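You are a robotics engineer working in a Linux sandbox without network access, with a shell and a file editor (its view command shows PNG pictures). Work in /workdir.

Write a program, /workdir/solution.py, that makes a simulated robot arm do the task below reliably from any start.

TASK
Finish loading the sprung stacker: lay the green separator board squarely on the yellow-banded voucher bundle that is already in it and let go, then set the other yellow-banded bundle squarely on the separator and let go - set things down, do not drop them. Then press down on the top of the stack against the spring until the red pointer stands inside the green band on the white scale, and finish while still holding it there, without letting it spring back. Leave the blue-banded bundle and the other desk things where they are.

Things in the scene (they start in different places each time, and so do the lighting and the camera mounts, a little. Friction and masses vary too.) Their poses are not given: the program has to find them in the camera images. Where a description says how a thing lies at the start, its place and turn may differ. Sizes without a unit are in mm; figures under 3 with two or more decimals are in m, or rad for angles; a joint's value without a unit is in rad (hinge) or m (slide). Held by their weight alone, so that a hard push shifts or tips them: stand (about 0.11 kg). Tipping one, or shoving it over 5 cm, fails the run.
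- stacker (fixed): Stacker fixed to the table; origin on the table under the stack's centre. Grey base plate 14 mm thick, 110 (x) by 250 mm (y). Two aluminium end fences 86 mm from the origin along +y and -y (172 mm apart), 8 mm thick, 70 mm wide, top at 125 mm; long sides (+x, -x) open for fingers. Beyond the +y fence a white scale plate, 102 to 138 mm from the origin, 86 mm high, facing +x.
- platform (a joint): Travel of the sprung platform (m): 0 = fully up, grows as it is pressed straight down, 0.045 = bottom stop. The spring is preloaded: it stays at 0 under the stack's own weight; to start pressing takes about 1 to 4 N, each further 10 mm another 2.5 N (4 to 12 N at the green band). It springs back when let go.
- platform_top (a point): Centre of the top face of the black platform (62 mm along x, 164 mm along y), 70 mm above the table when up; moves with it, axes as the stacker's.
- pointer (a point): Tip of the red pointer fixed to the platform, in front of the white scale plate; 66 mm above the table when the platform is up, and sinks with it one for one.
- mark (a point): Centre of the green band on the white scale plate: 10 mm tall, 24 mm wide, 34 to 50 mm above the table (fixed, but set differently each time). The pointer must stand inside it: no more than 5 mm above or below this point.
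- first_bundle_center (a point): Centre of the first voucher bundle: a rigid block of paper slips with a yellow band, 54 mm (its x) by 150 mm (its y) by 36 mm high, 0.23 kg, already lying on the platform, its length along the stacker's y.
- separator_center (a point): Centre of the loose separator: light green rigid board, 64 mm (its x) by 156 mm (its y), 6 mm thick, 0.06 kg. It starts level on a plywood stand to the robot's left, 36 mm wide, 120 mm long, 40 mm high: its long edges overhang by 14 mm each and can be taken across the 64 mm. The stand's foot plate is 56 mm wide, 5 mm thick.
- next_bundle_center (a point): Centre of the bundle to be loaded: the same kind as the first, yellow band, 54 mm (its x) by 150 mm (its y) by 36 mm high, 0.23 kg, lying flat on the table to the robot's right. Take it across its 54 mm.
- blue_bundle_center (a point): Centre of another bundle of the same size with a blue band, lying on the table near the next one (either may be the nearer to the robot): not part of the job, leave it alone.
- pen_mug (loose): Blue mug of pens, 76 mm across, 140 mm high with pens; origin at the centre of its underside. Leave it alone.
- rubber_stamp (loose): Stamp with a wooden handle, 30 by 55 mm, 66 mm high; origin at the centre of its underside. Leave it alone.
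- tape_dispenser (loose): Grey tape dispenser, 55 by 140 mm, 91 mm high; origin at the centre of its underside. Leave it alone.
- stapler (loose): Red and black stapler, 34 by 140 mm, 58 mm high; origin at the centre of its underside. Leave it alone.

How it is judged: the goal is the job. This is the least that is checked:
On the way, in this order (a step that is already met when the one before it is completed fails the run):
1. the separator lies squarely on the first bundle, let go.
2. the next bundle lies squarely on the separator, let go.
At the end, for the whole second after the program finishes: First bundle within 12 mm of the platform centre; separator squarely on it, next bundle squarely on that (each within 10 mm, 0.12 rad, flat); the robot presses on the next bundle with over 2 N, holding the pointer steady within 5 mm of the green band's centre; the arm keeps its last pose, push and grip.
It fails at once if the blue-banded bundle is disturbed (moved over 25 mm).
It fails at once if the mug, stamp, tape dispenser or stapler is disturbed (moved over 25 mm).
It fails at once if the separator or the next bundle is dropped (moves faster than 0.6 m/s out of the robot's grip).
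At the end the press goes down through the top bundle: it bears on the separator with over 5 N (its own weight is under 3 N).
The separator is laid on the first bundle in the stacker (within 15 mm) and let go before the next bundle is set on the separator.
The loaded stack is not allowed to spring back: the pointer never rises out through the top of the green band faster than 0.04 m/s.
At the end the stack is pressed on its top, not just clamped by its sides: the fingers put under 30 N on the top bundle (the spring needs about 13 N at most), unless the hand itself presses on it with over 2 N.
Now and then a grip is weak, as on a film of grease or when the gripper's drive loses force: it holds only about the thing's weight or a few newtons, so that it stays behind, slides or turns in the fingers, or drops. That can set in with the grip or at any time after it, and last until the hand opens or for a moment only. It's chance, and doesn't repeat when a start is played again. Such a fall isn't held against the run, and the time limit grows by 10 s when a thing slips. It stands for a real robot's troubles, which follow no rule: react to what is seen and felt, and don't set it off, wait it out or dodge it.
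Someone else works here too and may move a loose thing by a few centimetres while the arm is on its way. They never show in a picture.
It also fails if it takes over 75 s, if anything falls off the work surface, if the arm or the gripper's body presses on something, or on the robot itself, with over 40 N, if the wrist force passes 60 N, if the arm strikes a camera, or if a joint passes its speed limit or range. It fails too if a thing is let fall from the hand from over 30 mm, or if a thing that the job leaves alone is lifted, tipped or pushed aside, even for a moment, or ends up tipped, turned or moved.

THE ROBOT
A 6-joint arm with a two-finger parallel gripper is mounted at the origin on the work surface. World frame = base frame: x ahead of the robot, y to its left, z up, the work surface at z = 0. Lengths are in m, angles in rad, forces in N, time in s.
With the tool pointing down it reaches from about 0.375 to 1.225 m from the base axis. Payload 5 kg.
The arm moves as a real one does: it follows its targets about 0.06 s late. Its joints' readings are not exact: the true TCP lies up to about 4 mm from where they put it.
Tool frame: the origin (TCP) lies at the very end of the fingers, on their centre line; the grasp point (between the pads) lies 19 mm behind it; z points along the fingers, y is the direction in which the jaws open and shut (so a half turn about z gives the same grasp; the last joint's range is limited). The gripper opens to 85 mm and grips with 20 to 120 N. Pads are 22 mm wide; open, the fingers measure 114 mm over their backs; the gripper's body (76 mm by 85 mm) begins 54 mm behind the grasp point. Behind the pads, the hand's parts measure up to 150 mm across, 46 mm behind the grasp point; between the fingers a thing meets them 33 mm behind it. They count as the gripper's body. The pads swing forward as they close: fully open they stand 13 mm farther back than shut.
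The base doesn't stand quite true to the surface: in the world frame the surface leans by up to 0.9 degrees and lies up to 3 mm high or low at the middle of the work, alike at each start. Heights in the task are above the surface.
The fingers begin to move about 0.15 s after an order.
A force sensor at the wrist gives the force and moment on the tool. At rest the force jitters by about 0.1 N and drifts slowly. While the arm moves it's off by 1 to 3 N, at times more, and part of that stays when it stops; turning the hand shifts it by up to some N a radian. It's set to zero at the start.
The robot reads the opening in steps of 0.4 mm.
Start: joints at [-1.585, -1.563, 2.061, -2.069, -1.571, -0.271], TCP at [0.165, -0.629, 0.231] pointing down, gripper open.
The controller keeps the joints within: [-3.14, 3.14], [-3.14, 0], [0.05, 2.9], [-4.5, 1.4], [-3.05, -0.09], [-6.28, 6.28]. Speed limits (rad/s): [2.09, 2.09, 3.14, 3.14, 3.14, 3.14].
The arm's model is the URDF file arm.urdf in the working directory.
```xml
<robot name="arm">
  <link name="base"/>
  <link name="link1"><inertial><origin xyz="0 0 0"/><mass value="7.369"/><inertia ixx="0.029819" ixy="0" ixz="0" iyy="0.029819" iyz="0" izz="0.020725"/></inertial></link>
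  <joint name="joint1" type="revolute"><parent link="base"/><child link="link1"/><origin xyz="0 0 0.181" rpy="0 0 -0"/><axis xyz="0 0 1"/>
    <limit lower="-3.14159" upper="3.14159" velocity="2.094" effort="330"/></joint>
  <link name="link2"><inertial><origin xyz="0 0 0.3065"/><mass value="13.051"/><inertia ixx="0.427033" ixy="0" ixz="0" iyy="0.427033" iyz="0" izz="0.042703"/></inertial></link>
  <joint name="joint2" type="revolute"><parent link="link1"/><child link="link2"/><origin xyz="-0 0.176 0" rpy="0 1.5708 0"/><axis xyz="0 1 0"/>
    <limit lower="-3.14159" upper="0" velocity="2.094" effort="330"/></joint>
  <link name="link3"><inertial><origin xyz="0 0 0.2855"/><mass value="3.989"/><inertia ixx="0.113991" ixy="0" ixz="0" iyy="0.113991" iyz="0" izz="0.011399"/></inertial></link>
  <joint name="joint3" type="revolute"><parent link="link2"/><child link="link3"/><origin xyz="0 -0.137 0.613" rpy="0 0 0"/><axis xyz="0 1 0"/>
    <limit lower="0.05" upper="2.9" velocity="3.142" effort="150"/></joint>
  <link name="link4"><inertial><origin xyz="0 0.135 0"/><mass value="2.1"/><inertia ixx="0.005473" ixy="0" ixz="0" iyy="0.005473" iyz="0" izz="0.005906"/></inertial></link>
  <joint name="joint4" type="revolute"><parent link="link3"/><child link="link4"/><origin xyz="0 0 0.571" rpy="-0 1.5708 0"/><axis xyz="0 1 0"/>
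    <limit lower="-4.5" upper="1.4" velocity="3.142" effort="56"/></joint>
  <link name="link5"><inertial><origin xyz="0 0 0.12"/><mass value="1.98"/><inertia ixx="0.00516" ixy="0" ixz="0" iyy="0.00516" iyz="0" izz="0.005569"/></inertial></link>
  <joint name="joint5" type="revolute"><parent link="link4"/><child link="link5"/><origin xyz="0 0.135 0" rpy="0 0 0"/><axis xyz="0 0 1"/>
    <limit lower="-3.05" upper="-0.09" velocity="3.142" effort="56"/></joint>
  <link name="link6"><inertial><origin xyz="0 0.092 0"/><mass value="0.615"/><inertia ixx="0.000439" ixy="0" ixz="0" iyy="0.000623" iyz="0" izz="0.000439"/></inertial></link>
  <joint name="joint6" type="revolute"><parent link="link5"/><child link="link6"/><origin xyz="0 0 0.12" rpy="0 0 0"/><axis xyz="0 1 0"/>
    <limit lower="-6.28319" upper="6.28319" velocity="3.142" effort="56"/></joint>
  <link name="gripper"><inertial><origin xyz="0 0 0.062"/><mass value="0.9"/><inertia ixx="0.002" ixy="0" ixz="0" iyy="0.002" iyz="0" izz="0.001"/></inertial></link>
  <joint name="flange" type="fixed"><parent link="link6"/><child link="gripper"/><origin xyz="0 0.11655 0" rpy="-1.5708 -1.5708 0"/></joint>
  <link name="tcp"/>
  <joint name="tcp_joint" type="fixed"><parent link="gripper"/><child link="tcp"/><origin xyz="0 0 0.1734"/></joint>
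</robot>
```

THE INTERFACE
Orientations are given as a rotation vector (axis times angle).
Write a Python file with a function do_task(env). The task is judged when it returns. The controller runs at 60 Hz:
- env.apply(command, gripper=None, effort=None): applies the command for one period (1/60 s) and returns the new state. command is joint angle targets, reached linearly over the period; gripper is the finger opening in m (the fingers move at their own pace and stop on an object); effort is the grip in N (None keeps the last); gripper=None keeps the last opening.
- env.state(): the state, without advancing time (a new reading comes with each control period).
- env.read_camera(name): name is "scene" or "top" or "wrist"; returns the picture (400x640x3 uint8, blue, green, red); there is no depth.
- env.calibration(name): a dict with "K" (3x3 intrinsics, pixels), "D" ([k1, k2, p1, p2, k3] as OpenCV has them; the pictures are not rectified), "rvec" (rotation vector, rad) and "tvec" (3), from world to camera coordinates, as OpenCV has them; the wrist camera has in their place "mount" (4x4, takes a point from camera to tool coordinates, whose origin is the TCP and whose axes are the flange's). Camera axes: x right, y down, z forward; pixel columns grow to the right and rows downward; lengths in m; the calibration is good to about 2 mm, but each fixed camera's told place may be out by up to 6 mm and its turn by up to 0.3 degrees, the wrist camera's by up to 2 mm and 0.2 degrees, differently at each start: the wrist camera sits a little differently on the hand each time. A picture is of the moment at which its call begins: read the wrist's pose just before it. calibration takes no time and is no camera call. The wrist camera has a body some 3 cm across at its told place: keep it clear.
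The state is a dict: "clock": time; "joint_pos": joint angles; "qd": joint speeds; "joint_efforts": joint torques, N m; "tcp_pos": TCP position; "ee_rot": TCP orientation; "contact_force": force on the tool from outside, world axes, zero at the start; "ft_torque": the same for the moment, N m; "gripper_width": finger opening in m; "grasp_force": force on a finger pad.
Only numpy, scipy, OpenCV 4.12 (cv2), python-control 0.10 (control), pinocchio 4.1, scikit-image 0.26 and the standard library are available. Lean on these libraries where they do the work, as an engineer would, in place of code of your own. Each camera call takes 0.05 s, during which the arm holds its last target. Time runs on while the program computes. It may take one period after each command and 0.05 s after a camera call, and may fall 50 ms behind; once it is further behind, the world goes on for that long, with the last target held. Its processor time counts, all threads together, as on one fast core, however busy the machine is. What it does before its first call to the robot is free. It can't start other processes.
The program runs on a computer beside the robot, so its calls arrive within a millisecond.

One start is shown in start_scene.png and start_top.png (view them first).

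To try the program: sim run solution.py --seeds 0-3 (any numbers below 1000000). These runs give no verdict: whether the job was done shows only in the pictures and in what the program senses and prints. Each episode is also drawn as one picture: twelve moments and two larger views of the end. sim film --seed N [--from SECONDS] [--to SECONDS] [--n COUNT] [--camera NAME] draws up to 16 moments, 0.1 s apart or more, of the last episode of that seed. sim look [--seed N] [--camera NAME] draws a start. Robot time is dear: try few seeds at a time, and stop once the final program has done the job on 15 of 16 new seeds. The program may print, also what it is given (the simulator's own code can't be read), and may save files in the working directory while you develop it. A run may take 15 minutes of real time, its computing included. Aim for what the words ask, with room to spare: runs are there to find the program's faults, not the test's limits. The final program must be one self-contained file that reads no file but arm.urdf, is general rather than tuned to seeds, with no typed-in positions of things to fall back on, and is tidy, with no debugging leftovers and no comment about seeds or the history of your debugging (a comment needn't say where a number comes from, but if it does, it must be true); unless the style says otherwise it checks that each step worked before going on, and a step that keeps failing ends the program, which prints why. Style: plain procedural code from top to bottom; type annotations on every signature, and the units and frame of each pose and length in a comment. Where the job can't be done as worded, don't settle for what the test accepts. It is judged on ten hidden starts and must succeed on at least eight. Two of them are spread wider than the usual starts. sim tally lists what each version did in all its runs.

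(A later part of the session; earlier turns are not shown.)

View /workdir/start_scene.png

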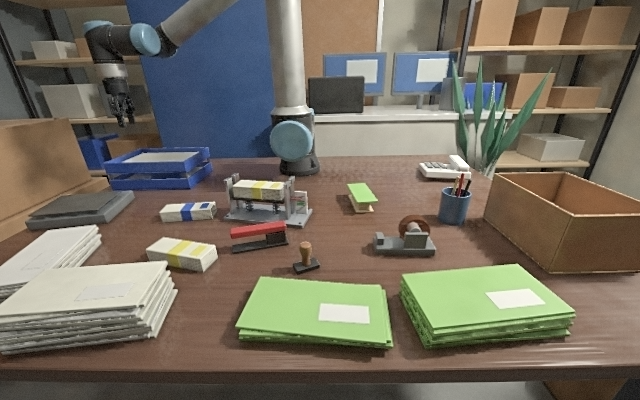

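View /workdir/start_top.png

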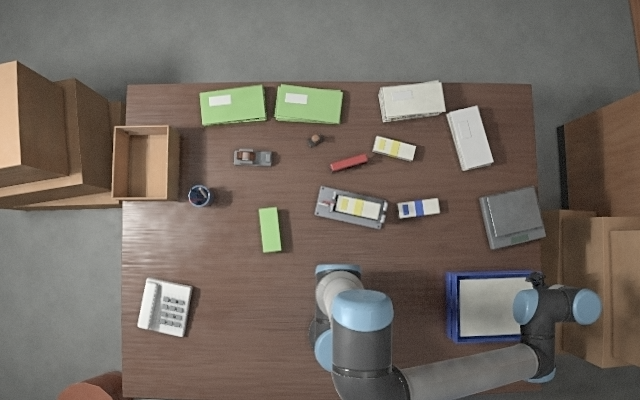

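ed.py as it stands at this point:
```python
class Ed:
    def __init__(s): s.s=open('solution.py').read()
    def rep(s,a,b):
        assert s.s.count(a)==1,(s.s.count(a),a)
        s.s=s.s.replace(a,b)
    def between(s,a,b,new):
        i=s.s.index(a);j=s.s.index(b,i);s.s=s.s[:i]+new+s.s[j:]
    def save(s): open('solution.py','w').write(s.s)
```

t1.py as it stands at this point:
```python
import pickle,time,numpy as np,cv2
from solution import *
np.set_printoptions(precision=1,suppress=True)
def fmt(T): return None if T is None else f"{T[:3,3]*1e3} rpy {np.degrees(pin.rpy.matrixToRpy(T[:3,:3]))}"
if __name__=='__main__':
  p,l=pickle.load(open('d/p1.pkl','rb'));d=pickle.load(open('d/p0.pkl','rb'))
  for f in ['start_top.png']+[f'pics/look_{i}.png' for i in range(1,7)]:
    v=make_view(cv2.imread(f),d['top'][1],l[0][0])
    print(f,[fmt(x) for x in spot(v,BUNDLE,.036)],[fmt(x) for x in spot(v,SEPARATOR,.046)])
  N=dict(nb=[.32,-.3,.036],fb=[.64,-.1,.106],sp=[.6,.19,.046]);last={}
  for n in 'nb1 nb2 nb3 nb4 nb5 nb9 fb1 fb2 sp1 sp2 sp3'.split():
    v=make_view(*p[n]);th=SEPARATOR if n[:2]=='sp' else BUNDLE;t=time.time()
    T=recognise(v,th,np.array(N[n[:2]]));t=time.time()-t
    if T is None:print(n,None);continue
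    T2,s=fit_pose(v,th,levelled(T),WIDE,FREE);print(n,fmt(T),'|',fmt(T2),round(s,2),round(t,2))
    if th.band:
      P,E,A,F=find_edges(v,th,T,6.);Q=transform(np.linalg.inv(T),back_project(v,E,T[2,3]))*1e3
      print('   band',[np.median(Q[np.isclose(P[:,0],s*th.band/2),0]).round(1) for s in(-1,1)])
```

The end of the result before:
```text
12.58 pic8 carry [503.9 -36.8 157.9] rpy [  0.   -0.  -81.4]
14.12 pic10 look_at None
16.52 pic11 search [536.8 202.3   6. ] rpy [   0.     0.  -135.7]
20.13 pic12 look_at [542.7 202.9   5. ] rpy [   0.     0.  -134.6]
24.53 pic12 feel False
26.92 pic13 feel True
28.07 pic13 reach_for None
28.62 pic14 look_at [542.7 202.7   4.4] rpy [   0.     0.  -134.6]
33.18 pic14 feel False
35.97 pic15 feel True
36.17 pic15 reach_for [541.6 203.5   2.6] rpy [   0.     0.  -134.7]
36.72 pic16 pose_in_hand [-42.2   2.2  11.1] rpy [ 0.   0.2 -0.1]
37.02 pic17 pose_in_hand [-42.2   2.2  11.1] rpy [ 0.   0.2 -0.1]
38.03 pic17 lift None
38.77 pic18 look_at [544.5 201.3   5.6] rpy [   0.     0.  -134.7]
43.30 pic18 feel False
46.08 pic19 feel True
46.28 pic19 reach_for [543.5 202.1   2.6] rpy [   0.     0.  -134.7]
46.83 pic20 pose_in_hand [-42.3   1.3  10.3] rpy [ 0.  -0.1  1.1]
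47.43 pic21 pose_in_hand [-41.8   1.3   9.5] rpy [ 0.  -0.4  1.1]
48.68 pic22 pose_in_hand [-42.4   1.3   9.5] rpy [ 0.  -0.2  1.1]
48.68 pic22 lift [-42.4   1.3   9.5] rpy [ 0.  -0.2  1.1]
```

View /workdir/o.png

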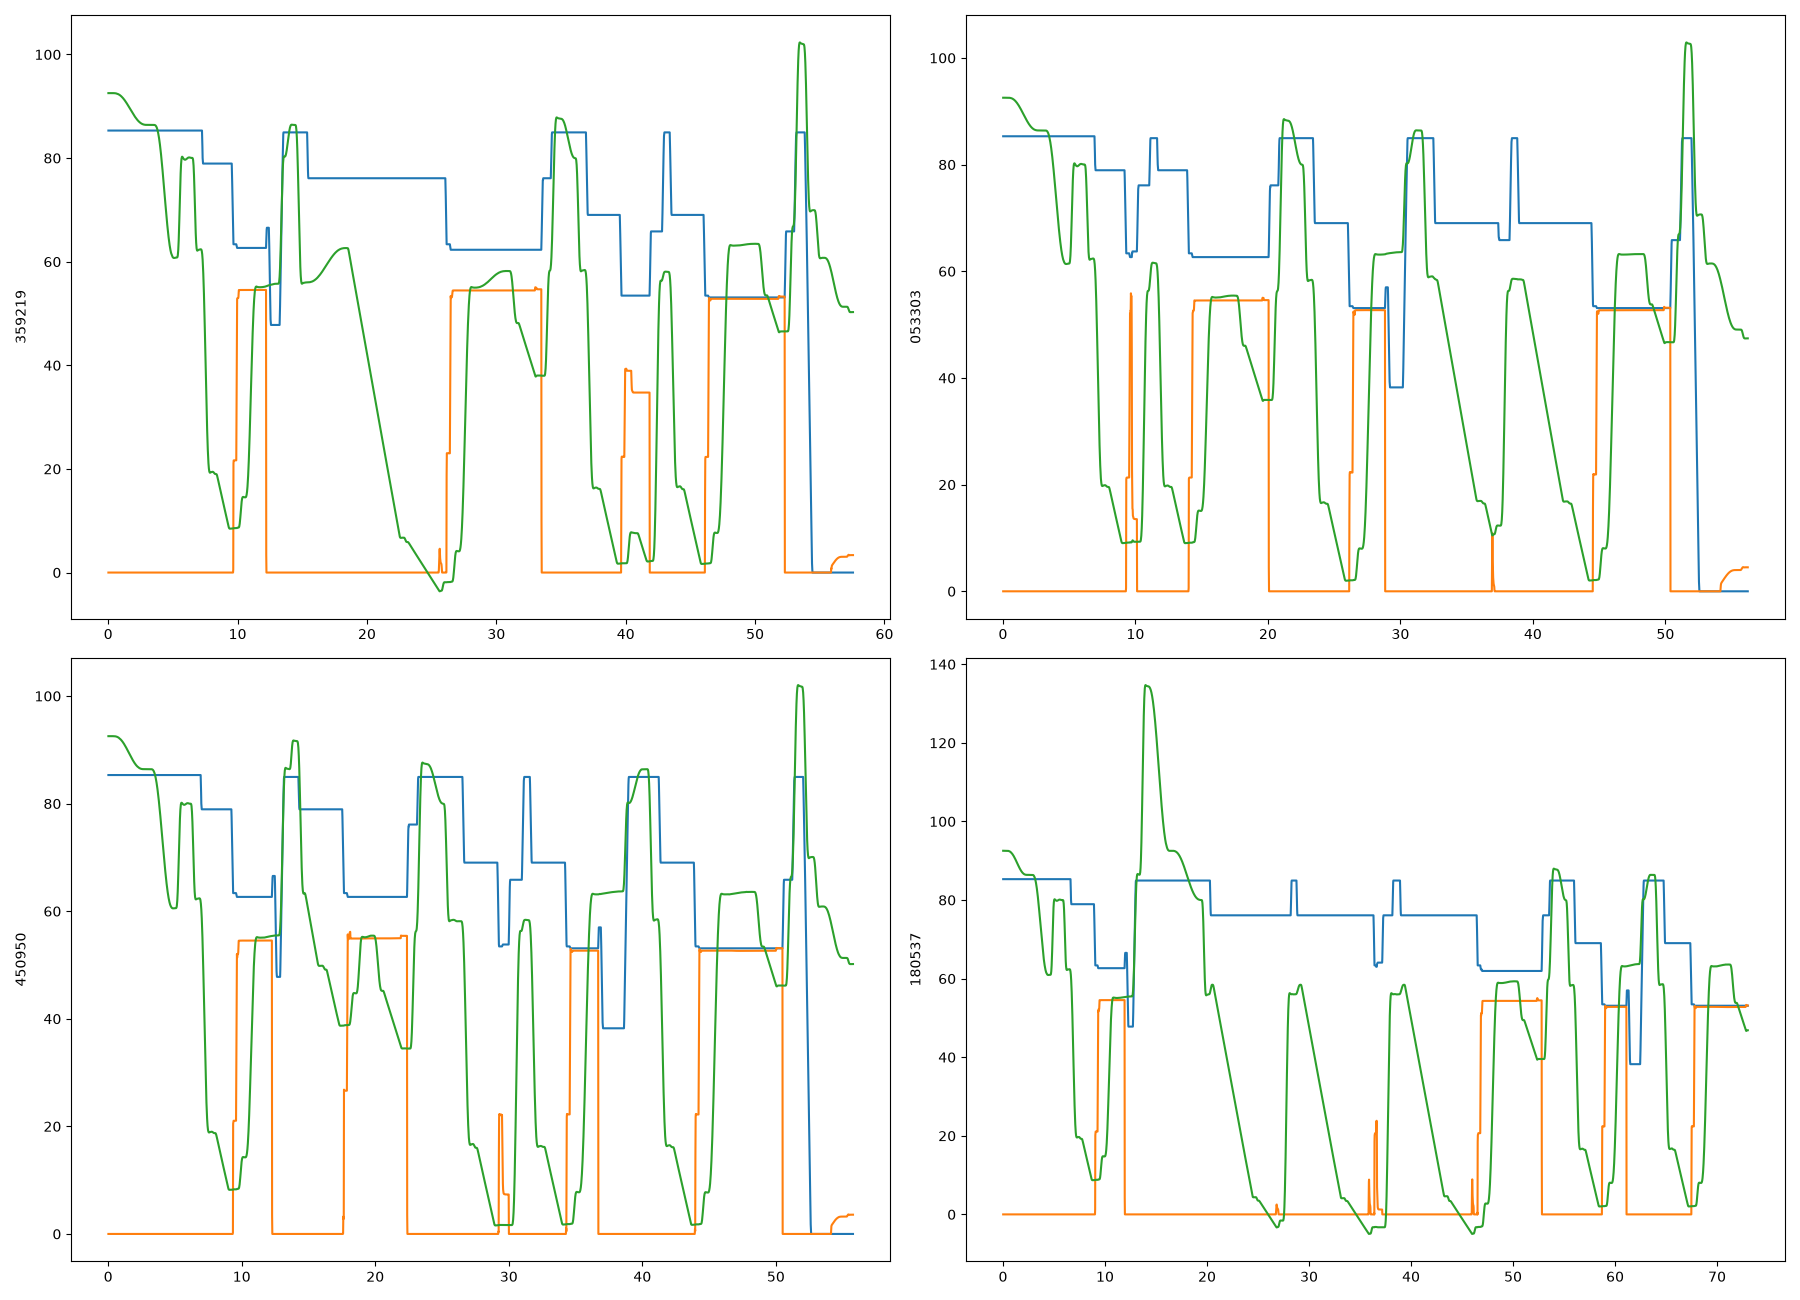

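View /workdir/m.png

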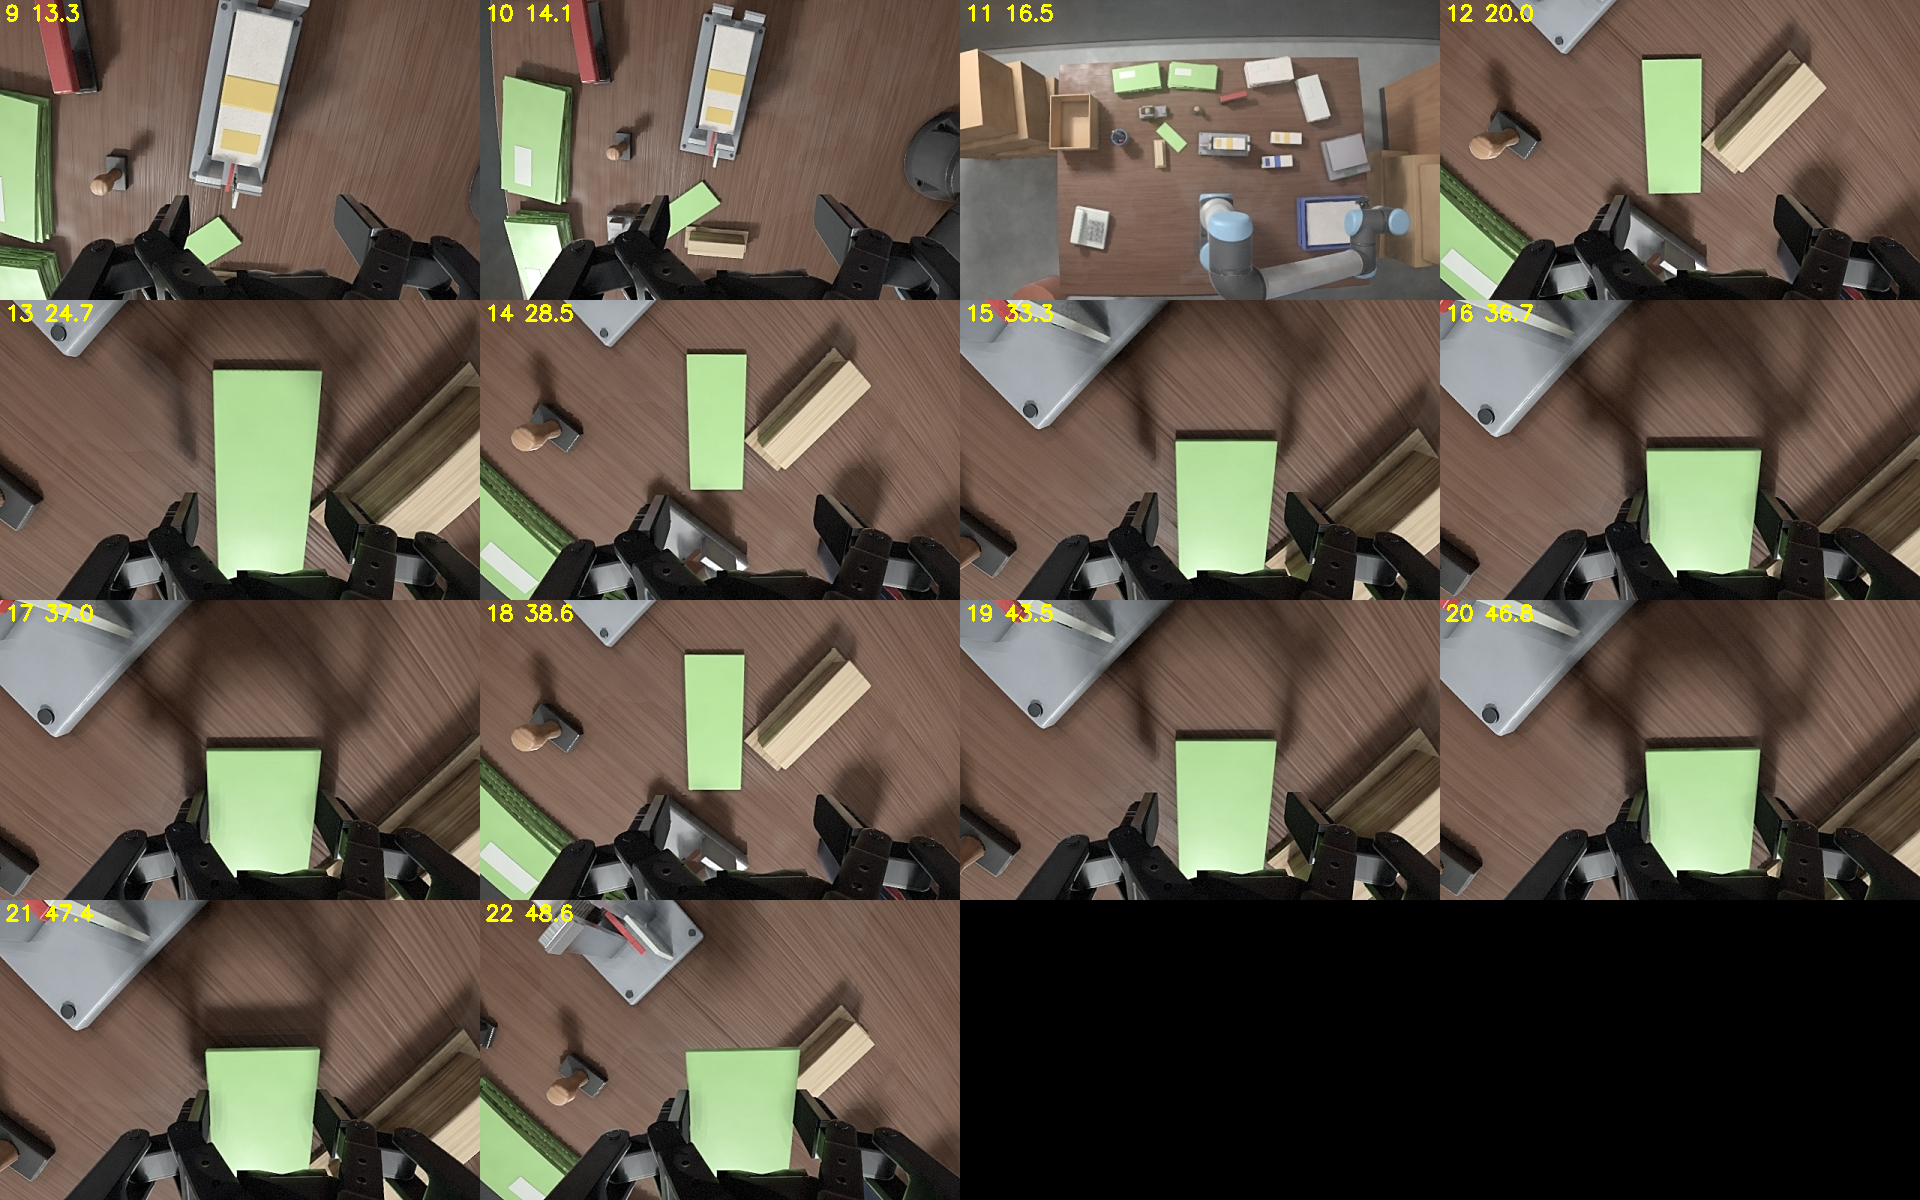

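```bash
cd /workdir; sed -n '1,/^# -* picking/p' solution.py
```

```text
"""Load the sprung stacker with the separator and the second bundle, then press the stack to the mark.

Units: lengths in m, angles in rad, forces in N, times in s, picture positions in pixels.
A pose is a 4x4 matrix, in the world frame unless its comment names another.
A thing's frame: origin at the centre of its top face, x along its length, z up.
The stack's frame is the first bundle's, with x pointing away from the scale and y out of the scale's face.
The hand's frame is the tool's turned half round its x, so that it reads like a thing's: z is up when the fingers
point down, and the wrist camera is on its +x side.
"""
from dataclasses import dataclass
from typing import Any, Callable, NamedTuple, Optional

import cv2
import numpy as np
import pinocchio as pin
from scipy.interpolate import CubicSpline
from scipy.ndimage import gaussian_filter1d, map_coordinates, maximum_filter1d
from scipy.optimize import least_squares
from scipy.spatial.transform import Rotation


class Thing(NamedTuple):
    name: str
    length: float      # m, along its x
    width: float       # m, along its y, the way it is gripped
    height: float      # m
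    band: float        # m, extent of the yellow band along its x; 0 if it has none
    grip_depth: float  # m, how far the finger ends reach below its top face


class View(NamedTuple):
    lab: np.ndarray              # the picture as CIE L*a*b*, floats
    K: np.ndarray                # intrinsics, pixels
    D: np.ndarray                # distortion
    camera: np.ndarray           # camera pose, world frame
    tool: Optional[np.ndarray]   # TCP pose, world frame; None for a fixed camera
    opening: float               # m, between the fingers


@dataclass
class Arm:
    env: Any
    joints: np.ndarray  # rad, the targets last sent


class StepFailed(Exception):
    """A step did not work however often it was tried."""


SEPARATOR = Thing("separator", 0.156, 0.064, 0.006, 0.0, 0.014)
BUNDLE = Thing("bundle", 0.150, 0.054, 0.036, 0.030, 0.026)

# Heights above the table, m.
STAND_TOP = 0.040
FIRST_BUNDLE_TOP = 0.106
FENCE_TOP = 0.125
POINTER_UP = 0.066
TALLEST = 0.140       # the mug with its pens
CARRY_HEIGHT = 0.152  # underside of a carried thing
TRAVEL_HEIGHT = 0.20  # TCP of the empty hand

# The scale in the stack's frame, m.
SCALE_X = -0.120
POINTER_Y = -0.0055
BAND_Y = -0.013

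# Boxes as (low corner, high corner), m: the stacker in the stack's frame, and the half-open hand in its own.
STACKER_BOXES = np.array([[(-0.145, -0.055, -0.106), (0.110, 0.055, -0.092)],    # base plate
                          [(-0.094, -0.035, -0.106), (0.094, 0.035, 0.019)],     # fences and stack
                          [(-0.138, -0.018, -0.106), (-0.094, 0.000, -0.020)]])  # scale and pointer
HAND_BOXES = np.array([[(-0.011, -0.053, 0.008), (0.011, 0.053, 0.040)],         # fingers
                       [(-0.020, -0.075, 0.040), (0.020, 0.075, 0.090)],         # their links
                       [(-0.038, -0.043, 0.073), (0.038, 0.043, 0.150)],         # body
                       [(0.038, -0.005, 0.120), (0.095, 0.040, 0.160)]])         # camera

# Weights of L*, a* and b* that bring out each surface.
PAPER_SIGNAL = (1.0, 0.4, 0.0)
GREEN_SIGNAL = (0.0, -2.0, 0.0)
YELLOW_SIGNAL = (0.0, 0.0, 2.0)
BAND_END_SIGNAL = (1.0, 0.0, 1.0)
WIDE, NEAR = (12.0, 6.0, 3.0), (4.0, 3.0)  # pixels searched to each side of an edge, pass by pass

# Which of x, y, z, yaw, pitch and roll (in the thing's frame) a fit may change.
FREE, LEVEL, GRIPPED, SLIPPING, SINKING = [0, 1, 2, 3, 4, 5], [0, 1, 2, 3], [0, 1, 2, 3, 4], [0, 2, 4], [2]

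LOOK_HEIGHT = 0.11  # m, TCP above a top face for a picture of all of it
FULL_OPENING = 0.085  # m
LIGHT_GRIP, FIRM_GRIP = 20.0, 50.0  # N
WEAK_GRIP = 35.0  # N, a firm grip that reads less than this is failing
GENTLE = 0.8  # m/s^2, with a thing in the hand
DOWN = np.array([0.0, 0.0, -1.0])
ATTEMPTS = 4
PERIOD = 1 / 60  # s

MODEL = pin.buildModelFromUrdf("arm.urdf")
DATA = MODEL.createData()
TCP = MODEL.getFrameId("tcp")
FLIP = np.diag([1.0, -1.0, -1.0, 1.0])  # hand frame in the tool frame, and the other way round


# ---------------------------------------------------------------- geometry

def make_pose(xyz: Any, yaw: float = 0.0, pitch: float = 0.0, roll: float = 0.0) -> np.ndarray:
    """Pose from a position (m) and ZYX Euler angles (rad)."""
    pose = np.eye(4)
    pose[:3, :3] = pin.rpy.rpyToMatrix(roll, pitch, yaw)
    pose[:3, 3] = xyz
    return pose


def raised(pose: np.ndarray, dz: float) -> np.ndarray:
    """The pose moved up the world's z by dz (m)."""
    return make_pose((0, 0, dz)) @ pose


def transform(pose: np.ndarray, points: np.ndarray) -> np.ndarray:
    """Points (m) taken from the pose's own frame to its parent frame."""
    return points @ pose[:3, :3].T + pose[:3, 3]


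def yaw_of(pose: np.ndarray) -> float:
    """Heading of the pose's x axis, rad."""
    return float(np.arctan2(pose[1, 0], pose[0, 0]))


def tilt_of(pose: np.ndarray) -> float:
    """Angle between the pose's z axis and its parent's, rad."""
    return float(np.arccos(np.clip(pose[2, 2], -1.0, 1.0)))


def levelled(pose: np.ndarray) -> np.ndarray:
    """The pose without its tilt."""
    return make_pose(pose[:3, 3], yaw_of(pose))


def facing(pose: np.ndarray, yaw: float) -> np.ndarray:
    """A thing's pose or its half-turned twin, whichever heads nearer to yaw (rad, world)."""
    return pose if np.cos(yaw_of(pose) - yaw) >= 0 else pose @ make_pose((0, 0, 0), np.pi)


def finger_setback(opening: float) -> float:
    """How far the finger ends stand behind the TCP (m) at an opening (m): they swing on 57 mm links."""
    return float(0.057 - np.sqrt(0.057 ** 2 - (opening / 2 - 0.006) ** 2))


# ---------------------------------------------------------------- vision

def make_view(picture: np.ndarray, calibration: dict, state: dict) -> View:
    """Join a picture with the camera's pose at the moment it was taken."""
    lab = cv2.cvtColor(picture.astype(np.float32) / 255, cv2.COLOR_BGR2Lab)
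    tool = None
    if "mount" in calibration:
        tool = make_pose(state["tcp_pos"])
        tool[:3, :3] = Rotation.from_rotvec(state["ee_rot"]).as_matrix()
        camera = tool @ calibration["mount"]
    else:
        world = make_pose(calibration["tvec"])  # world in the camera frame
        world[:3, :3] = Rotation.from_rotvec(calibration["rvec"]).as_matrix()
        camera = np.linalg.inv(world)
    return View(lab, np.array(calibration["K"]), np.array(calibration["D"]), camera, tool, state["gripper_width"])


def project(view: View, points: np.ndarray) -> np.ndarray:
    """Pixels of world points (m), in the same array layout."""
    local = transform(np.linalg.inv(view.camera), points).reshape(-1, 3)
    pixels = cv2.projectPoints(local, np.zeros(3), np.zeros(3), view.K, view.D)[0]
    return pixels.reshape(*points.shape[:-1], 2)


def back_project(view: View, pixels: np.ndarray, z: float) -> np.ndarray:
    """World points (m) where the pixels' rays meet the level plane at world height z (m)."""
    flat = cv2.undistortPoints(np.asarray(pixels, float).reshape(-1, 1, 2), view.K, view.D)[:, 0]
    rays = np.c_[flat, np.ones(len(flat))] @ view.camera[:3, :3].T
    return view.camera[:3, 3] + rays * (z - view.camera[2, 3]) / rays[:, 2:]


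def sample(channel: np.ndarray, pixels: np.ndarray) -> np.ndarray:
    """Values of one picture channel at sub-pixel positions."""
    return map_coordinates(channel, [pixels[..., 1], pixels[..., 0]], order=1, mode="nearest")


def visible(view: View, points: np.ndarray) -> np.ndarray:
    """Which world points (m) lie inside the picture and are not hidden by the hand."""
    pixels = project(view, points)
    seen = np.all((pixels > 4) & (pixels < np.array(view.lab.shape[1::-1]) - 5), axis=-1)
    if view.tool is not None:
        to_tool = np.linalg.inv(view.tool)
        eye, local = transform(to_tool, view.camera[:3, 3]), transform(to_tool, points)  # tool frame, m
        for x in (0.014, 0.0, -0.014):  # planes through the fingers, tool frame, m
            share = (eye[0] - x) / np.maximum(eye[0] - local[..., 0], 1e-6)
            cross = eye + share[..., None] * (local - eye)
            finger = (np.abs(cross[..., 1]) > view.opening / 2 - 0.006) & (cross[..., 2] < 0.004)
            seen &= ~((share <= 1) & (finger | (cross[..., 2] < -0.062 - x)))
    return seen


def colour_blobs(view: View, thing: Thing) -> list[np.ndarray]:
    """Outlines (pixels) of the patches that have the separator's green or the band's yellow."""
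    light, a, b = cv2.split(view.lab)
    a, b = a / (light + 16), b / (light + 16)  # the same in light and in shade
    if thing.band:
        mask = (light > 35) & (b > 0.22) & (a > -0.42 * b) & (a < 0.22 * b)
    else:
        mask = (light > 35) & (a < -0.12) & (a < -0.45 * b)
    mask = cv2.morphologyEx(mask.astype(np.uint8), cv2.MORPH_OPEN, np.ones((3, 3), np.uint8))
    contours = cv2.findContours(mask, cv2.RETR_EXTERNAL, cv2.CHAIN_APPROX_NONE)[0]
    return [c[:, 0] for c in contours if cv2.contourArea(c) > 25]


def blob_box(view: View, blob: np.ndarray, z: float) -> tuple[np.ndarray, float, float]:
    """A blob taken as a level rectangle at world height z: its pose (x along the long side), length and width (m)."""
    m = cv2.moments((back_project(view, blob, z)[:, :2] * 1000).astype(np.float32))
    spread, axes = np.linalg.eigh(np.array([[m["mu20"], m["mu11"]], [m["mu11"], m["mu02"]]]) / m["m00"])
    width, length = np.sqrt(12 * np.abs(spread)) / 1000
    centre = (m["m10"] / m["m00"] / 1000, m["m01"] / m["m00"] / 1000, z)
    return make_pose(centre, np.arctan2(axes[1, 1], axes[0, 1])), length, width


def spot(view: View, thing: Thing, z: float) -> list[np.ndarray]:
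    """Rough poses of all things of this kind in a picture from afar, taking their tops at world height z (m)."""
    found = []
    for blob in colour_blobs(view, thing):
        pose, length, width = blob_box(view, blob, z)
        if not thing.band:
            if 0.6 < length / thing.length < 1.2 and 0.4 < width / thing.width < 1.3:
                found.append(pose)
        elif 0.7 < length / thing.width < 1.7 and 0.6 < width / thing.band < 1.6:
            pose = pose @ make_pose((0, 0, 0), np.pi / 2)
            beside = project(view, transform(pose, np.array([[0.028, 0, 0], [-0.028, 0, 0]])))
            band_light = sample(view.lab[..., 0], project(view, pose[:3, 3][None]))
            if np.all(sample(view.lab[..., 0], beside) > 0.85 * band_light):  # white paper on both sides
                found.append(pose)
    return found


def edge_model(thing: Thing) -> tuple[np.ndarray, np.ndarray, np.ndarray]:
    """Points (m) on the edges of the top face and of the band, their outward normals (both in the thing's frame),
    and for each the weights of L*, a* and b* in a signal that falls from inside to outside."""
    face = PAPER_SIGNAL if thing.band else GREEN_SIGNAL
    rows = []
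    for sign in (-1, 1):
        for x in np.linspace(-0.47, 0.47, 36) * thing.length:
            on_band = abs(x) < thing.band / 2
            rows.append((x, sign * thing.width / 2, 0, 0, sign, 0, *(BAND_END_SIGNAL if on_band else face)))
        for y in np.linspace(-0.42, 0.42, 14) * thing.width:
            rows.append((sign * thing.length / 2, y, 0, sign, 0, 0, *face))
            if thing.band:
                rows.append((sign * thing.band / 2, y, 0, sign, 0, 0, *YELLOW_SIGNAL))
    return tuple(np.hsplit(np.array(rows), 3))


def signal(view: View, pixels: np.ndarray, weights: np.ndarray) -> np.ndarray:
    """Weighted sum of L*, a* and b* at pixels; the weights belong to the pixels' last axis of points."""
    return sum(weights[:, i] * sample(view.lab[..., i], pixels) for i in range(3))


def find_edges(view: View, thing: Thing, pose: np.ndarray, reach: float) -> tuple[np.ndarray, ...]:
    """Search reach pixels to each side of the visible model edges. Gives the model points (m, thing's frame),
    the edge pixels found, their normals in the picture, and how sharply each edge falls."""
    points, normals, weights = edge_model(thing)
    keep = visible(view, transform(pose, points))
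    if thing.band:  # in the stacker, the end that faces away from the camera is seen against a fence as bright as it
        towards_camera = np.sign(transform(np.linalg.inv(pose), view.camera[:3, 3])[0])
        keep &= ~np.isclose(points[:, 0], -towards_camera * thing.length / 2)
    points, normals, weights = points[keep], normals[keep], weights[keep]
    if len(points) == 0:
        return points, points[:, :2], points[:, :2], points[:, 0]
    pixels = project(view, transform(pose, points))
    along = project(view, transform(pose, points + 0.001 * np.cross(normals, (0, 0, 1)))) - pixels
    along /= np.linalg.norm(along, axis=1, keepdims=True)
    across = along[:, ::-1] * (1, -1)
    outward = project(view, transform(pose, points + 0.001 * normals)) - pixels
    across *= np.sign(np.sum(across * outward, axis=1, keepdims=True))
    offsets = np.arange(-reach - 2, reach + 2.01, 0.25)
    line = pixels + offsets[:, None, None] * across
    profile = signal(view, np.stack([line - along, line, line + along]), weights).mean(axis=0).T
    fall = -4 * gaussian_filter1d(profile, 3, axis=1, order=1, mode="nearest")
    in_reach = np.abs(offsets) <= reach
    if thing.band and reach <= NEAR[0]:  # shaded paper can be darker than what lies behind it
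        fall[-fall[:, in_reach].min(axis=1) > 2 * fall[:, in_reach].max(axis=1)] *= -1
    peaks = fall * (fall >= maximum_filter1d(fall, 11, axis=1)) * in_reach
    # The base plate's edge runs close outside the long sides, so there the innermost clear edge is taken.
    enough = np.where(normals[:, 1] != 0, 0.35, 1.0) * peaks.max(axis=1)
    best = np.argmax(peaks >= enough[:, None], axis=1)
    return points, pixels + offsets[best, None] * across, across, peaks[np.arange(len(best)), best]


def fit_pose(view: View, thing: Thing, guess: np.ndarray, reaches: tuple[float, ...],
             freedoms: list[int]) -> tuple[np.ndarray, float]:
    """Fit the top face to the picture's edges, in the given freedoms only.
    Gives its pose and the share of the visible edges that agree, lengthwise or crosswise, whichever is less."""
    pose, share = guess, 0.0
    for reach in reaches:
        points, edges, across, fall = find_edges(view, thing, pose, reach)
        sharp = fall > 2.0
        lengthwise = np.isclose(np.abs(points[:, 1]), thing.width / 2)
        if min((sharp & lengthwise).sum(), (sharp & ~lengthwise).sum()) < 6:
            return guess, 0.0

        def moved(step: np.ndarray) -> np.ndarray:
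            change = step @ np.eye(6)[freedoms]
            return pose @ make_pose(change[:3], *change[3:])

        def misfit(step: np.ndarray) -> np.ndarray:
            trial = moved(step)
            gaps = np.sum((project(view, transform(trial, points)) - edges) * across, axis=1) * sharp
            return np.r_[gaps, 15 * (trial[:3, 2] - guess[:3, 2])]

        fit = least_squares(misfit, np.zeros(len(freedoms)), loss="cauchy", f_scale=reach / 6, max_nfev=15,
                            x_scale=np.array([1, 1, 3, 15, 40, 80])[freedoms], ftol=1e-3)
        agrees = sharp & (np.abs(fit.fun[:-3]) < 1.5)
        pose, share = moved(fit.x), float(min(agrees[lengthwise].mean(), agrees[~lengthwise].mean()))
    return pose, share


def track(view: View, thing: Thing, expected: np.ndarray, freedoms: list[int]) -> tuple[np.ndarray, float]:
    """As fit_pose, for a thing that is probably just where it is expected: look further only if it is not."""
    fit = fit_pose(view, thing, expected, NEAR, freedoms)
    return fit if fit[1] > 0.7 else max(fit, fit_pose(view, thing, expected, WIDE, freedoms), key=lambda f: f[1])


def likeliest(view: View, thing: Thing, poses: list[np.ndarray]) -> list[np.ndarray]:
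    """The few poses whose outlines best part the thing's colour from its surroundings."""
    points, normals, weights = (column[::3] for column in edge_model(thing))
    rim = np.stack([points - 0.003 * normals, points + 0.003 * normals])
    world = np.array([transform(pose, rim) for pose in poses])  # pose, inside or outside, point, xyz
    values = signal(view, project(view, world), weights)
    contrast = (np.clip(values[:, 0] - values[:, 1], 0, 25) * visible(view, world[:, 1])).mean(axis=1)
    return [poses[i] for i in np.argsort(-contrast)[:3]]


def poses_for(view: View, thing: Thing, blob: np.ndarray) -> list[np.ndarray]:
    """The likeliest poses of a thing whose coloured patch (the separator's top, a bundle's band) is the blob."""
    boxes = [blob_box(view, blob, z)[0] for z in np.arange(thing.height - 0.01, 0.18, 0.01)]
    quarter = np.pi / 2 if thing.band else 0.0  # a band lies across its bundle
    return likeliest(view, thing, [box @ make_pose((0, 0, 0), quarter + turn, pitch) for box in boxes
                                   for turn in (-0.06, 0.0, 0.06) for pitch in (-0.4, -0.2, 0.0, 0.2, 0.4)])


def recognise(view: View, thing: Thing, near: np.ndarray) -> Optional[np.ndarray]:
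    """Pose of the thing lying in a wrist picture, looked for around a world point (m); None if it is not there."""
    def distance(blob: np.ndarray) -> float:
        return float(np.linalg.norm(blob_box(view, blob, near[2])[0][:3, 3] - near))

    blobs = [blob for blob in colour_blobs(view, thing) if len(blob) > 60 and distance(blob) < 0.12]
    fits = []
    for blob in sorted(blobs, key=distance)[:3]:
        for start in poses_for(view, thing, blob):
            pose, share = fit_pose(view, thing, start, WIDE, FREE)
            lowest = transform(pose, edge_model(thing)[0])[:, 2].min() - thing.height
            if share > 0.5 and lowest > -0.02 and pose[2, 3] < 0.19 and tilt_of(pose) < 0.8:
                fits.append((pose, share))
        if any(share > 0.7 for _, share in fits):
            break
    if not fits:
        return None
    pose, share = max(fits, key=lambda fit: fit[1] - 0.5 * tilt_of(fit[0]))  # things tend to lie flat
    if tilt_of(pose) < 0.2:  # a slight tilt is believed only if it fits clearly better
        level, level_share = track(view, thing, levelled(pose), LEVEL)
        if tilt_of(pose) < 0.07 or level_share > share - 0.2:
            return level
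    return pose


def scale_redness(view: View, stack: np.ndarray, y: float) -> tuple[np.ndarray, np.ndarray]:
    """Heights above the table (m) and the a* (red is positive, green negative) seen there, down the middle of the
    scale and in the upright plane at y (m, stack frame)."""
    heights = np.arange(0.015, 0.085, 0.00025)
    x, z = np.meshgrid(SCALE_X + np.linspace(0.002, 0.008, 7), heights - FIRST_BUNDLE_TOP)
    points = transform(stack, np.dstack([x, np.full_like(x, y), z]))
    return heights, sample(view.lab[..., 1], project(view, points)).mean(axis=1)


def peak_centre(heights: np.ndarray, values: np.ndarray, least: float) -> Optional[float]:
    """Height (m) of the middle of a profile's peak; None unless it stands out by at least the given amount."""
    values = values - np.median(values)
    weights = np.clip(values - values.max() / 2, 0, None) * (np.abs(heights - heights[np.argmax(values)]) < 0.010)
    return float(weights @ heights / weights.sum()) if values.max() > least else None


# ---------------------------------------------------------------- motion

def hand_pose(joints: np.ndarray) -> np.ndarray:
    """Pose of the hand at these joint angles (rad)."""
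    pin.framesForwardKinematics(MODEL, DATA, joints)
    return DATA.oMf[TCP].homogeneous @ FLIP


def solve_joints(hand: np.ndarray, start: np.ndarray) -> np.ndarray:
    """Joint angles (rad) near start that put the hand at a pose."""
    joints = start.copy()
    for _ in range(30):
        now = hand_pose(joints)
        error = np.r_[hand[:3, 3] - now[:3, 3], pin.log3(hand[:3, :3] @ now[:3, :3].T)]
        if np.abs(error).max() < 1e-6:
            if np.all(joints > MODEL.lowerPositionLimit + 0.02) and np.all(joints < MODEL.upperPositionLimit - 0.02):
                return joints
            break
        jacobian = pin.computeFrameJacobian(MODEL, DATA, joints, TCP, pin.LOCAL_WORLD_ALIGNED)
        joints += np.linalg.lstsq(jacobian, error, rcond=None)[0]
    raise StepFailed(f"the arm cannot reach {hand[:3, 3].round(3)}")


def path_coordinates(hand: np.ndarray) -> np.ndarray:
    """A hand pose as radius (m), bearing (rad) and height (m) about the base axis, then yaw, pitch and roll (rad).
    Yaw is kept within half a turn of the world's -y, so the last joint never winds up."""
    x, y, z = hand[:3, 3]
    roll, pitch, yaw = pin.rpy.matrixToRpy(hand[:3, :3])
    return np.array([np.hypot(x, y), np.arctan2(y, x), z, (yaw + 1.5 * np.pi) % (2 * np.pi) - 1.5 * np.pi, pitch, roll])


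def step(arm: Arm, joints: np.ndarray) -> dict:
    """Send joint targets (rad) for one period."""
    arm.joints = joints
    return arm.env.apply(joints)


def hold(arm: Arm, seconds: float) -> np.ndarray:
    """Stand still; gives the wrist force at the end (N, world axes)."""
    forces = [step(arm, arm.joints)["contact_force"] for _ in range(max(1, round(seconds / PERIOD)))]
    return np.mean(forces[-5:], axis=0)


def halt(arm: Arm) -> None:
    """Stop where the arm is, not where its targets have run ahead to."""
    step(arm, np.array(arm.env.state()["joint_pos"]))


def move(arm: Arm, goal: np.ndarray, speed: float = 0.6, stop: Optional[Callable[[dict], bool]] = None,
         acceleration: float = 2.0) -> bool:
    """Move the hand smoothly to a pose, sweeping round the base, at up to speed (m/s) and acceleration (m/s^2).
    False if stop cut it short."""
    start = hand_pose(arm.joints)
    shares = np.linspace(0, 1, 15)
    knots = [arm.joints]
    for radius, bearing, z, *angles in np.linspace(path_coordinates(start), path_coordinates(goal), len(shares))[1:]:
        hand = make_pose((radius * np.cos(bearing), radius * np.sin(bearing), z), *angles)
        knots.append(solve_joints(hand, knots[-1]))
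    path = CubicSpline(shares, knots)
    distance = np.linalg.norm(goal[:3, 3] - start[:3, 3])
    joint_time = np.max(np.abs(path(shares, 1)) / (0.65 * MODEL.velocityLimit))
    seconds = max(1.875 * max(distance / speed, joint_time), np.sqrt(5.8 * distance / acceleration), 0.2)
    for u in np.linspace(0, 1, round(seconds / PERIOD) + 1)[1:]:
        state = step(arm, path(u ** 3 * (10 - 15 * u + 6 * u ** 2)))
        if stop is not None and stop(state):
            halt(arm)
            return False
    return True


def travel(arm: Arm, goal: np.ndarray) -> None:
    """Take the empty hand to a pose, going over the top of everything if it is not close by."""
    here = hand_pose(arm.joints)
    if np.linalg.norm(goal[:2, 3] - here[:2, 3]) < 0.08:
        move(arm, goal)
        return
    if here[2, 3] < TRAVEL_HEIGHT - 0.03:
        move(arm, raised(here, TRAVEL_HEIGHT - here[2, 3]))
    if goal[2, 3] < TRAVEL_HEIGHT - 0.03:
        move(arm, raised(goal, TRAVEL_HEIGHT - goal[2, 3]))
    move(arm, goal)


def feel(arm: Arm, offset: np.ndarray, speed: float, force: float) -> bool:
    """Shift the hand by up to offset (m, world axes) at speed (m/s); True once something pushes back with force (N)."""
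    start, distance = hand_pose(arm.joints), np.linalg.norm(offset)
    rest = hold(arm, 0.12)

    def resistance(reading: np.ndarray) -> float:
        return float((rest - reading) @ offset / distance)

    for share in np.linspace(0, 1, int(distance / speed / PERIOD) + 2)[1:]:
        pushed = resistance(step(arm, solve_joints(make_pose(share * offset) @ start, arm.joints))["contact_force"])
        if pushed > force:
            halt(arm)
            if pushed > 3 * force or resistance(hold(arm, 0.1)) > 0.6 * force:  # not just noise
                return True
    return resistance(hold(arm, 0.12)) > force


def set_fingers(arm: Arm, opening: float, effort: float) -> None:
    """Order an opening (m) and a grip (N) without waiting for the fingers."""
    arm.env.apply(arm.joints, opening, effort)


def await_fingers(arm: Arm) -> None:
    """Stand still until the fingers have come to rest."""
    hold(arm, 0.2)
    for _ in range(15):
        before = arm.env.state()["gripper_width"]
        hold(arm, 0.07)
        if abs(arm.env.state()["gripper_width"] - before) < 0.0005:
            return


def snapshot(arm: Arm, camera: str = "wrist") -> View:
    """Let the arm settle and take a picture."""
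    hold(arm, 0.15)
    state = arm.env.state()
    return make_view(arm.env.read_camera(camera), arm.env.calibration(camera), state)


# ---------------------------------------------------------------- finding things

def look_at(arm: Arm, thing: Thing, guess: np.ndarray, heading: float) -> Optional[np.ndarray]:
    """Centre the wrist camera over the thing and measure its pose, turned towards heading (rad, world)."""
    centring = arm.env.calibration("wrist")["mount"][1][3]  # m along the hand's y
    for _ in range(4):
        guess = facing(guess, heading)
        height = max(LOOK_HEIGHT, TALLEST - guess[2, 3])
        travel(arm, levelled(guess) @ make_pose((-0.02, centring, height)))
        view = snapshot(arm)
        pose = recognise(view, thing, guess[:3, 3])
        if pose is None:
            move(arm, levelled(guess) @ make_pose((-0.03, centring, height + 0.12)))
            pose = recognise(snapshot(arm), thing, guess[:3, 3])
            if pose is None:
                return None
        else:
            pose = facing(pose, yaw_of(guess))
            error = np.linalg.inv(levelled(guess)) @ pose  # frame of the guess
            if np.abs(error[:3, 3]).max() < 0.015 and abs(yaw_of(error)) < 0.2:
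                return pose
        guess = pose
    return None


def survey(arm: Arm) -> tuple[np.ndarray, np.ndarray, np.ndarray]:
    """Rough poses of the first bundle, the separator and the next bundle, from the top camera."""
    for _ in range(ATTEMPTS):
        view = snapshot(arm, "top")
        boards = spot(view, SEPARATOR, STAND_TOP + SEPARATOR.height)
        on_table, in_stacker = spot(view, BUNDLE, BUNDLE.height), spot(view, BUNDLE, FIRST_BUNDLE_TOP)
        if boards and len(on_table) >= 2 and in_stacker:
            first = max(in_stacker, key=lambda pose: pose[1, 3])  # the next bundle lies to the right of it
            board = min(boards, key=lambda pose: np.linalg.norm(pose[:3, 3] - first[:3, 3]))
            return first, board, min(on_table, key=lambda pose: pose[1, 3])
    raise StepFailed("the top camera does not show a separator and two yellow-banded bundles")


def search(arm: Arm, thing: Thing, last: np.ndarray, aside: np.ndarray) -> np.ndarray:
    """Rough pose of a thing lost near its last pose, from the top camera with the hand out of the way at aside."""
    travel(arm, aside)
    found = spot(snapshot(arm, "top"), thing, thing.height)
    return min(found, key=lambda pose: np.linalg.norm(pose[:2, 3] - last[:2, 3]), default=last)


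def measure_stack(arm: Arm, guess: np.ndarray) -> np.ndarray:
    """Pose of the first bundle. The scale faces away from the robot, so the stack's x heads to the robot's right."""
    for _ in range(ATTEMPTS):
        stack = look_at(arm, BUNDLE, guess, -np.pi / 2)
        if stack is not None and abs(stack[2, 3] - FIRST_BUNDLE_TOP) < 0.015 and tilt_of(stack) < 0.07:
            return stack
        guess = guess @ make_pose((-0.005, 0, 0.005))
    raise StepFailed("the first bundle cannot be made out in the stacker")


def read_scale(arm: Arm, stack: np.ndarray) -> float:
    """How far the pointer stands above the middle of the green band (m), seen from in front of the scale."""
    scene_camera = snapshot(arm, "scene").camera[:3, 3]
    for lean in (0.7, 0.6, 0.5, 0.4):  # rad
        hand = stack @ make_pose((SCALE_X, 0.08, 0.155 - FIRST_BUNDLE_TOP), np.pi / 2, lean)
        if np.linalg.norm(transform(hand, np.array([0, 0, 0.29])) - scene_camera) < 0.19:  # wrist too near it
            continue
        move(arm, hand)
        view = snapshot(arm)
        pointer = peak_centre(*scale_redness(view, stack, POINTER_Y), least=10.0)
        heights, redness = scale_redness(view, stack, BAND_Y)
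        band = peak_centre(heights, -redness, least=5.0)
        if pointer is None or band is None:
            continue
        if abs(pointer - POINTER_UP) < 0.012 and 0.010 < pointer - band < 0.040:
            return pointer - band
    raise StepFailed("the pointer and the green band cannot be read")


# ---------------------------------------------------------------- picking and placing
```

```bash
cd /workdir; python3 - <<'E'
from ed import *
e=Ed()
e.rep("def moved(step: np.ndarray)","def moved(values: np.ndarray)");e.rep("change = step @","change = values @")
e.rep("def misfit(step: np.ndarray)","def misfit(values: np.ndarray)");e.rep("trial = moved(step)","trial = moved(values)")
e.rep("15 * (trial[:3, 2] - guess[:3, 2])]","15 * (trial[:3, 2] - guess[:3, 2])]  # a weak pull to the guess's tilt")
e.rep("    return np.array([np.hypot(x, y), np.arctan2(y, x), z, (yaw + 1.5 * np.pi) % (2 * np.pi) - 1.5 * np.pi, pitch, roll])","    yaw = (yaw + 1.5 * np.pi) % (2 * np.pi) - 1.5 * np.pi\n    return np.array([np.hypot(x, y), np.arctan2(y, x), z, yaw, pitch, roll])")
e.rep("    for u in np.linspace(0, 1, round(seconds / PERIOD) + 1)[1:]:\n","    for u in np.linspace(0, 1, round(seconds / PERIOD) + 1)[1:]:  # minimum-jerk timing\n")
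e.save()
E
rm pics/look_*; for s in $(seq 100 147); do sim look --seed $s --camera top >/dev/null; done
cat > t9.py <<'E'
from t1 import *
import glob,os
d=pickle.load(open('d/p0.pkl','rb'));fs=sorted(glob.glob('pics/look_*.png'),key=os.path.getmtime);R=[];S=[]
for f in fs:
  v=make_view(cv2.imread(f),d['top'][1],{'gripper_width':0})
  n=(len(spot(v,BUNDLE,.036)),len(spot(v,BUNDLE,.106)),len(spot(v,SEPARATOR,.046)))
  if n!=(2,2,1):print(f,n)
  for b in colour_blobs(v,BUNDLE):
    T,l,w=blob_box(v,b,.036)
    if l>.036:
      P=T@make_pose((0,0,0),np.pi/2);bs=sample(v.lab[...,0],project(v,transform(P,np.array([[.028,0,0],[-.028,0,0],[0,0,0]]))));c=v.lab[int(b[:,1].mean()),int(b[:,0].mean())]
      R.append((l/.054,w/.03,bs[:2].min()/bs[2],c[2]/(c[0]+16),c[1]/c[2],c[0]))
  for T in spot(v,SEPARATOR,.046): S.append((T[0,3],T[1,3]))
np.set_printoptions(precision=2);R=np.array(R);G=R[R[:,2]>.85];print(len(fs),len(R),len(G),'\n',G.min(0),'\n',G.max(0),'\nrejected',R[R[:,2]<=.85][:12]);print(np.min(S,0),np.max(S,0))
E
python3 t9.py
```

```text
pics/look_8.png (5, 5, 1)
pics/look_16.png (7, 5, 1)
pics/look_38.png (4, 4, 1)
pics/look_53.png (3, 3, 1)
48 131 121 
 [ 0.68  0.27  0.86  0.22 -0.24 37.46] 
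 [ 7.73  3.42  1.15  0.4   0.23 91.76] 
rejected [[ 0.9   1.08  0.7   0.24  0.18 60.53]
 [ 0.78  0.76  0.7   0.26  0.17 42.34]
 [ 0.86  0.68  0.79  0.24  0.18 71.98]
 [ 3.82  1.59  0.78  0.23  0.2  73.55]
 [ 2.5   1.32  0.71  0.28  0.18 40.31]
 [ 0.74  0.86  0.82  0.27  0.19 40.33]
 [ 2.31  0.47  0.46  0.24  0.21 56.75]
 [ 0.99  1.05  0.61  0.29  0.14 45.59]
 [ 0.94  0.92  0.62  0.28  0.12 42.61]
 [ 2.55  1.28  0.43  0.32  0.1  42.22]]
[0.32 0.17] [0.6  0.45]
```

```bash
cd /workdir; python3 - <<'E'
from t1 import *
d=pickle.load(open('d/p0.pkl','rb'));I=[]
for k in (8,16,38,53):
  im=cv2.imread(f'pics/look_{k}.png');v=make_view(im,d['top'][1],{'gripper_width':0})
  for T in spot(v,BUNDLE,.036):
    u=project(v,T[:3,3][None])[0];cv2.circle(im,tuple(u.astype(int)),12,(0,0,255),1)
    pts=project(v,transform(T,np.array([[.028,0,0],[-.028,0,0],[0,0,0]])));print(k,T[:2,3].round(2)*1e3,(sample(v.lab[...,2],pts)/(16+sample(v.lab[...,0],pts)))*100,sample(v.lab[...,0],pts))
  I.append(im)
cv2.imwrite('m.png',np.vstack([np.hstack(I[:2]),np.hstack(I[2:])]))
E
```

View /workdir/m.png

```text
8 [  360. -1150.] [27.7 27.5 27.3] [38.6 40.7 37.7]
8 [ 400. -330.] [ 5.   7.  33.9] [86.8 86.5 83. ]
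8 [500. 850.] [18.  15.1 24.1] [68.7 71.1 70.3]
8 [ 520. 1280.] [16.9 19.9 24.1] [71.6 70.8 74.7]
8 [590.  40.] [ 5.3  6.6 36.1] [91.4 91.3 89.8]
16 [  250. -1020.] [22.9 23.5 23.5] [50.7 45.6 48.9]
16 [ 420. -340.] [ 0.8  3.  35.5] [84.4 84.9 80.1]
16 [ 540. -100.] [ 1.4  2.4 36.4] [87.1 87.5 84. ]
16 [ 690. 1300.] [21.8 22.4 22.4] [81.1 81.4 80.7]
16 [ 960. 1330.] [22.2 22.6 22.6] [77.7 78.2 77.4]
16 [1040. 1340.] [22.2 22.3 22.3] [76.2 77.3 76.2]
16 [1050. 1270.] [22.3 21.2 22.5] [77.2 77.2 77. ]
38 [  290. -1140.] [25.5 25.8 25.1] [60.5 58.6 59.5]
38 [ 410. -350.] [ 3.7  6.3 38.2] [81.4 80.8 76.4]
38 [ 460. -110.] [ 4.   5.4 36.8] [85.3 85.4 83.5]
38 [ 670. 1300.] [23.4 22.9 22.9] [90.  90.8 90.7]
53 [  260. -1040.] [25.9 25.4 24.9] [58.2 48.4 56. ]
53 [ 530. -300.] [ 3.2  5.1 36.6] [89.  88.6 84.8]
53 [660.  30.] [ 3.3  4.6 36.6] [93.9 94.9 89.5]
```

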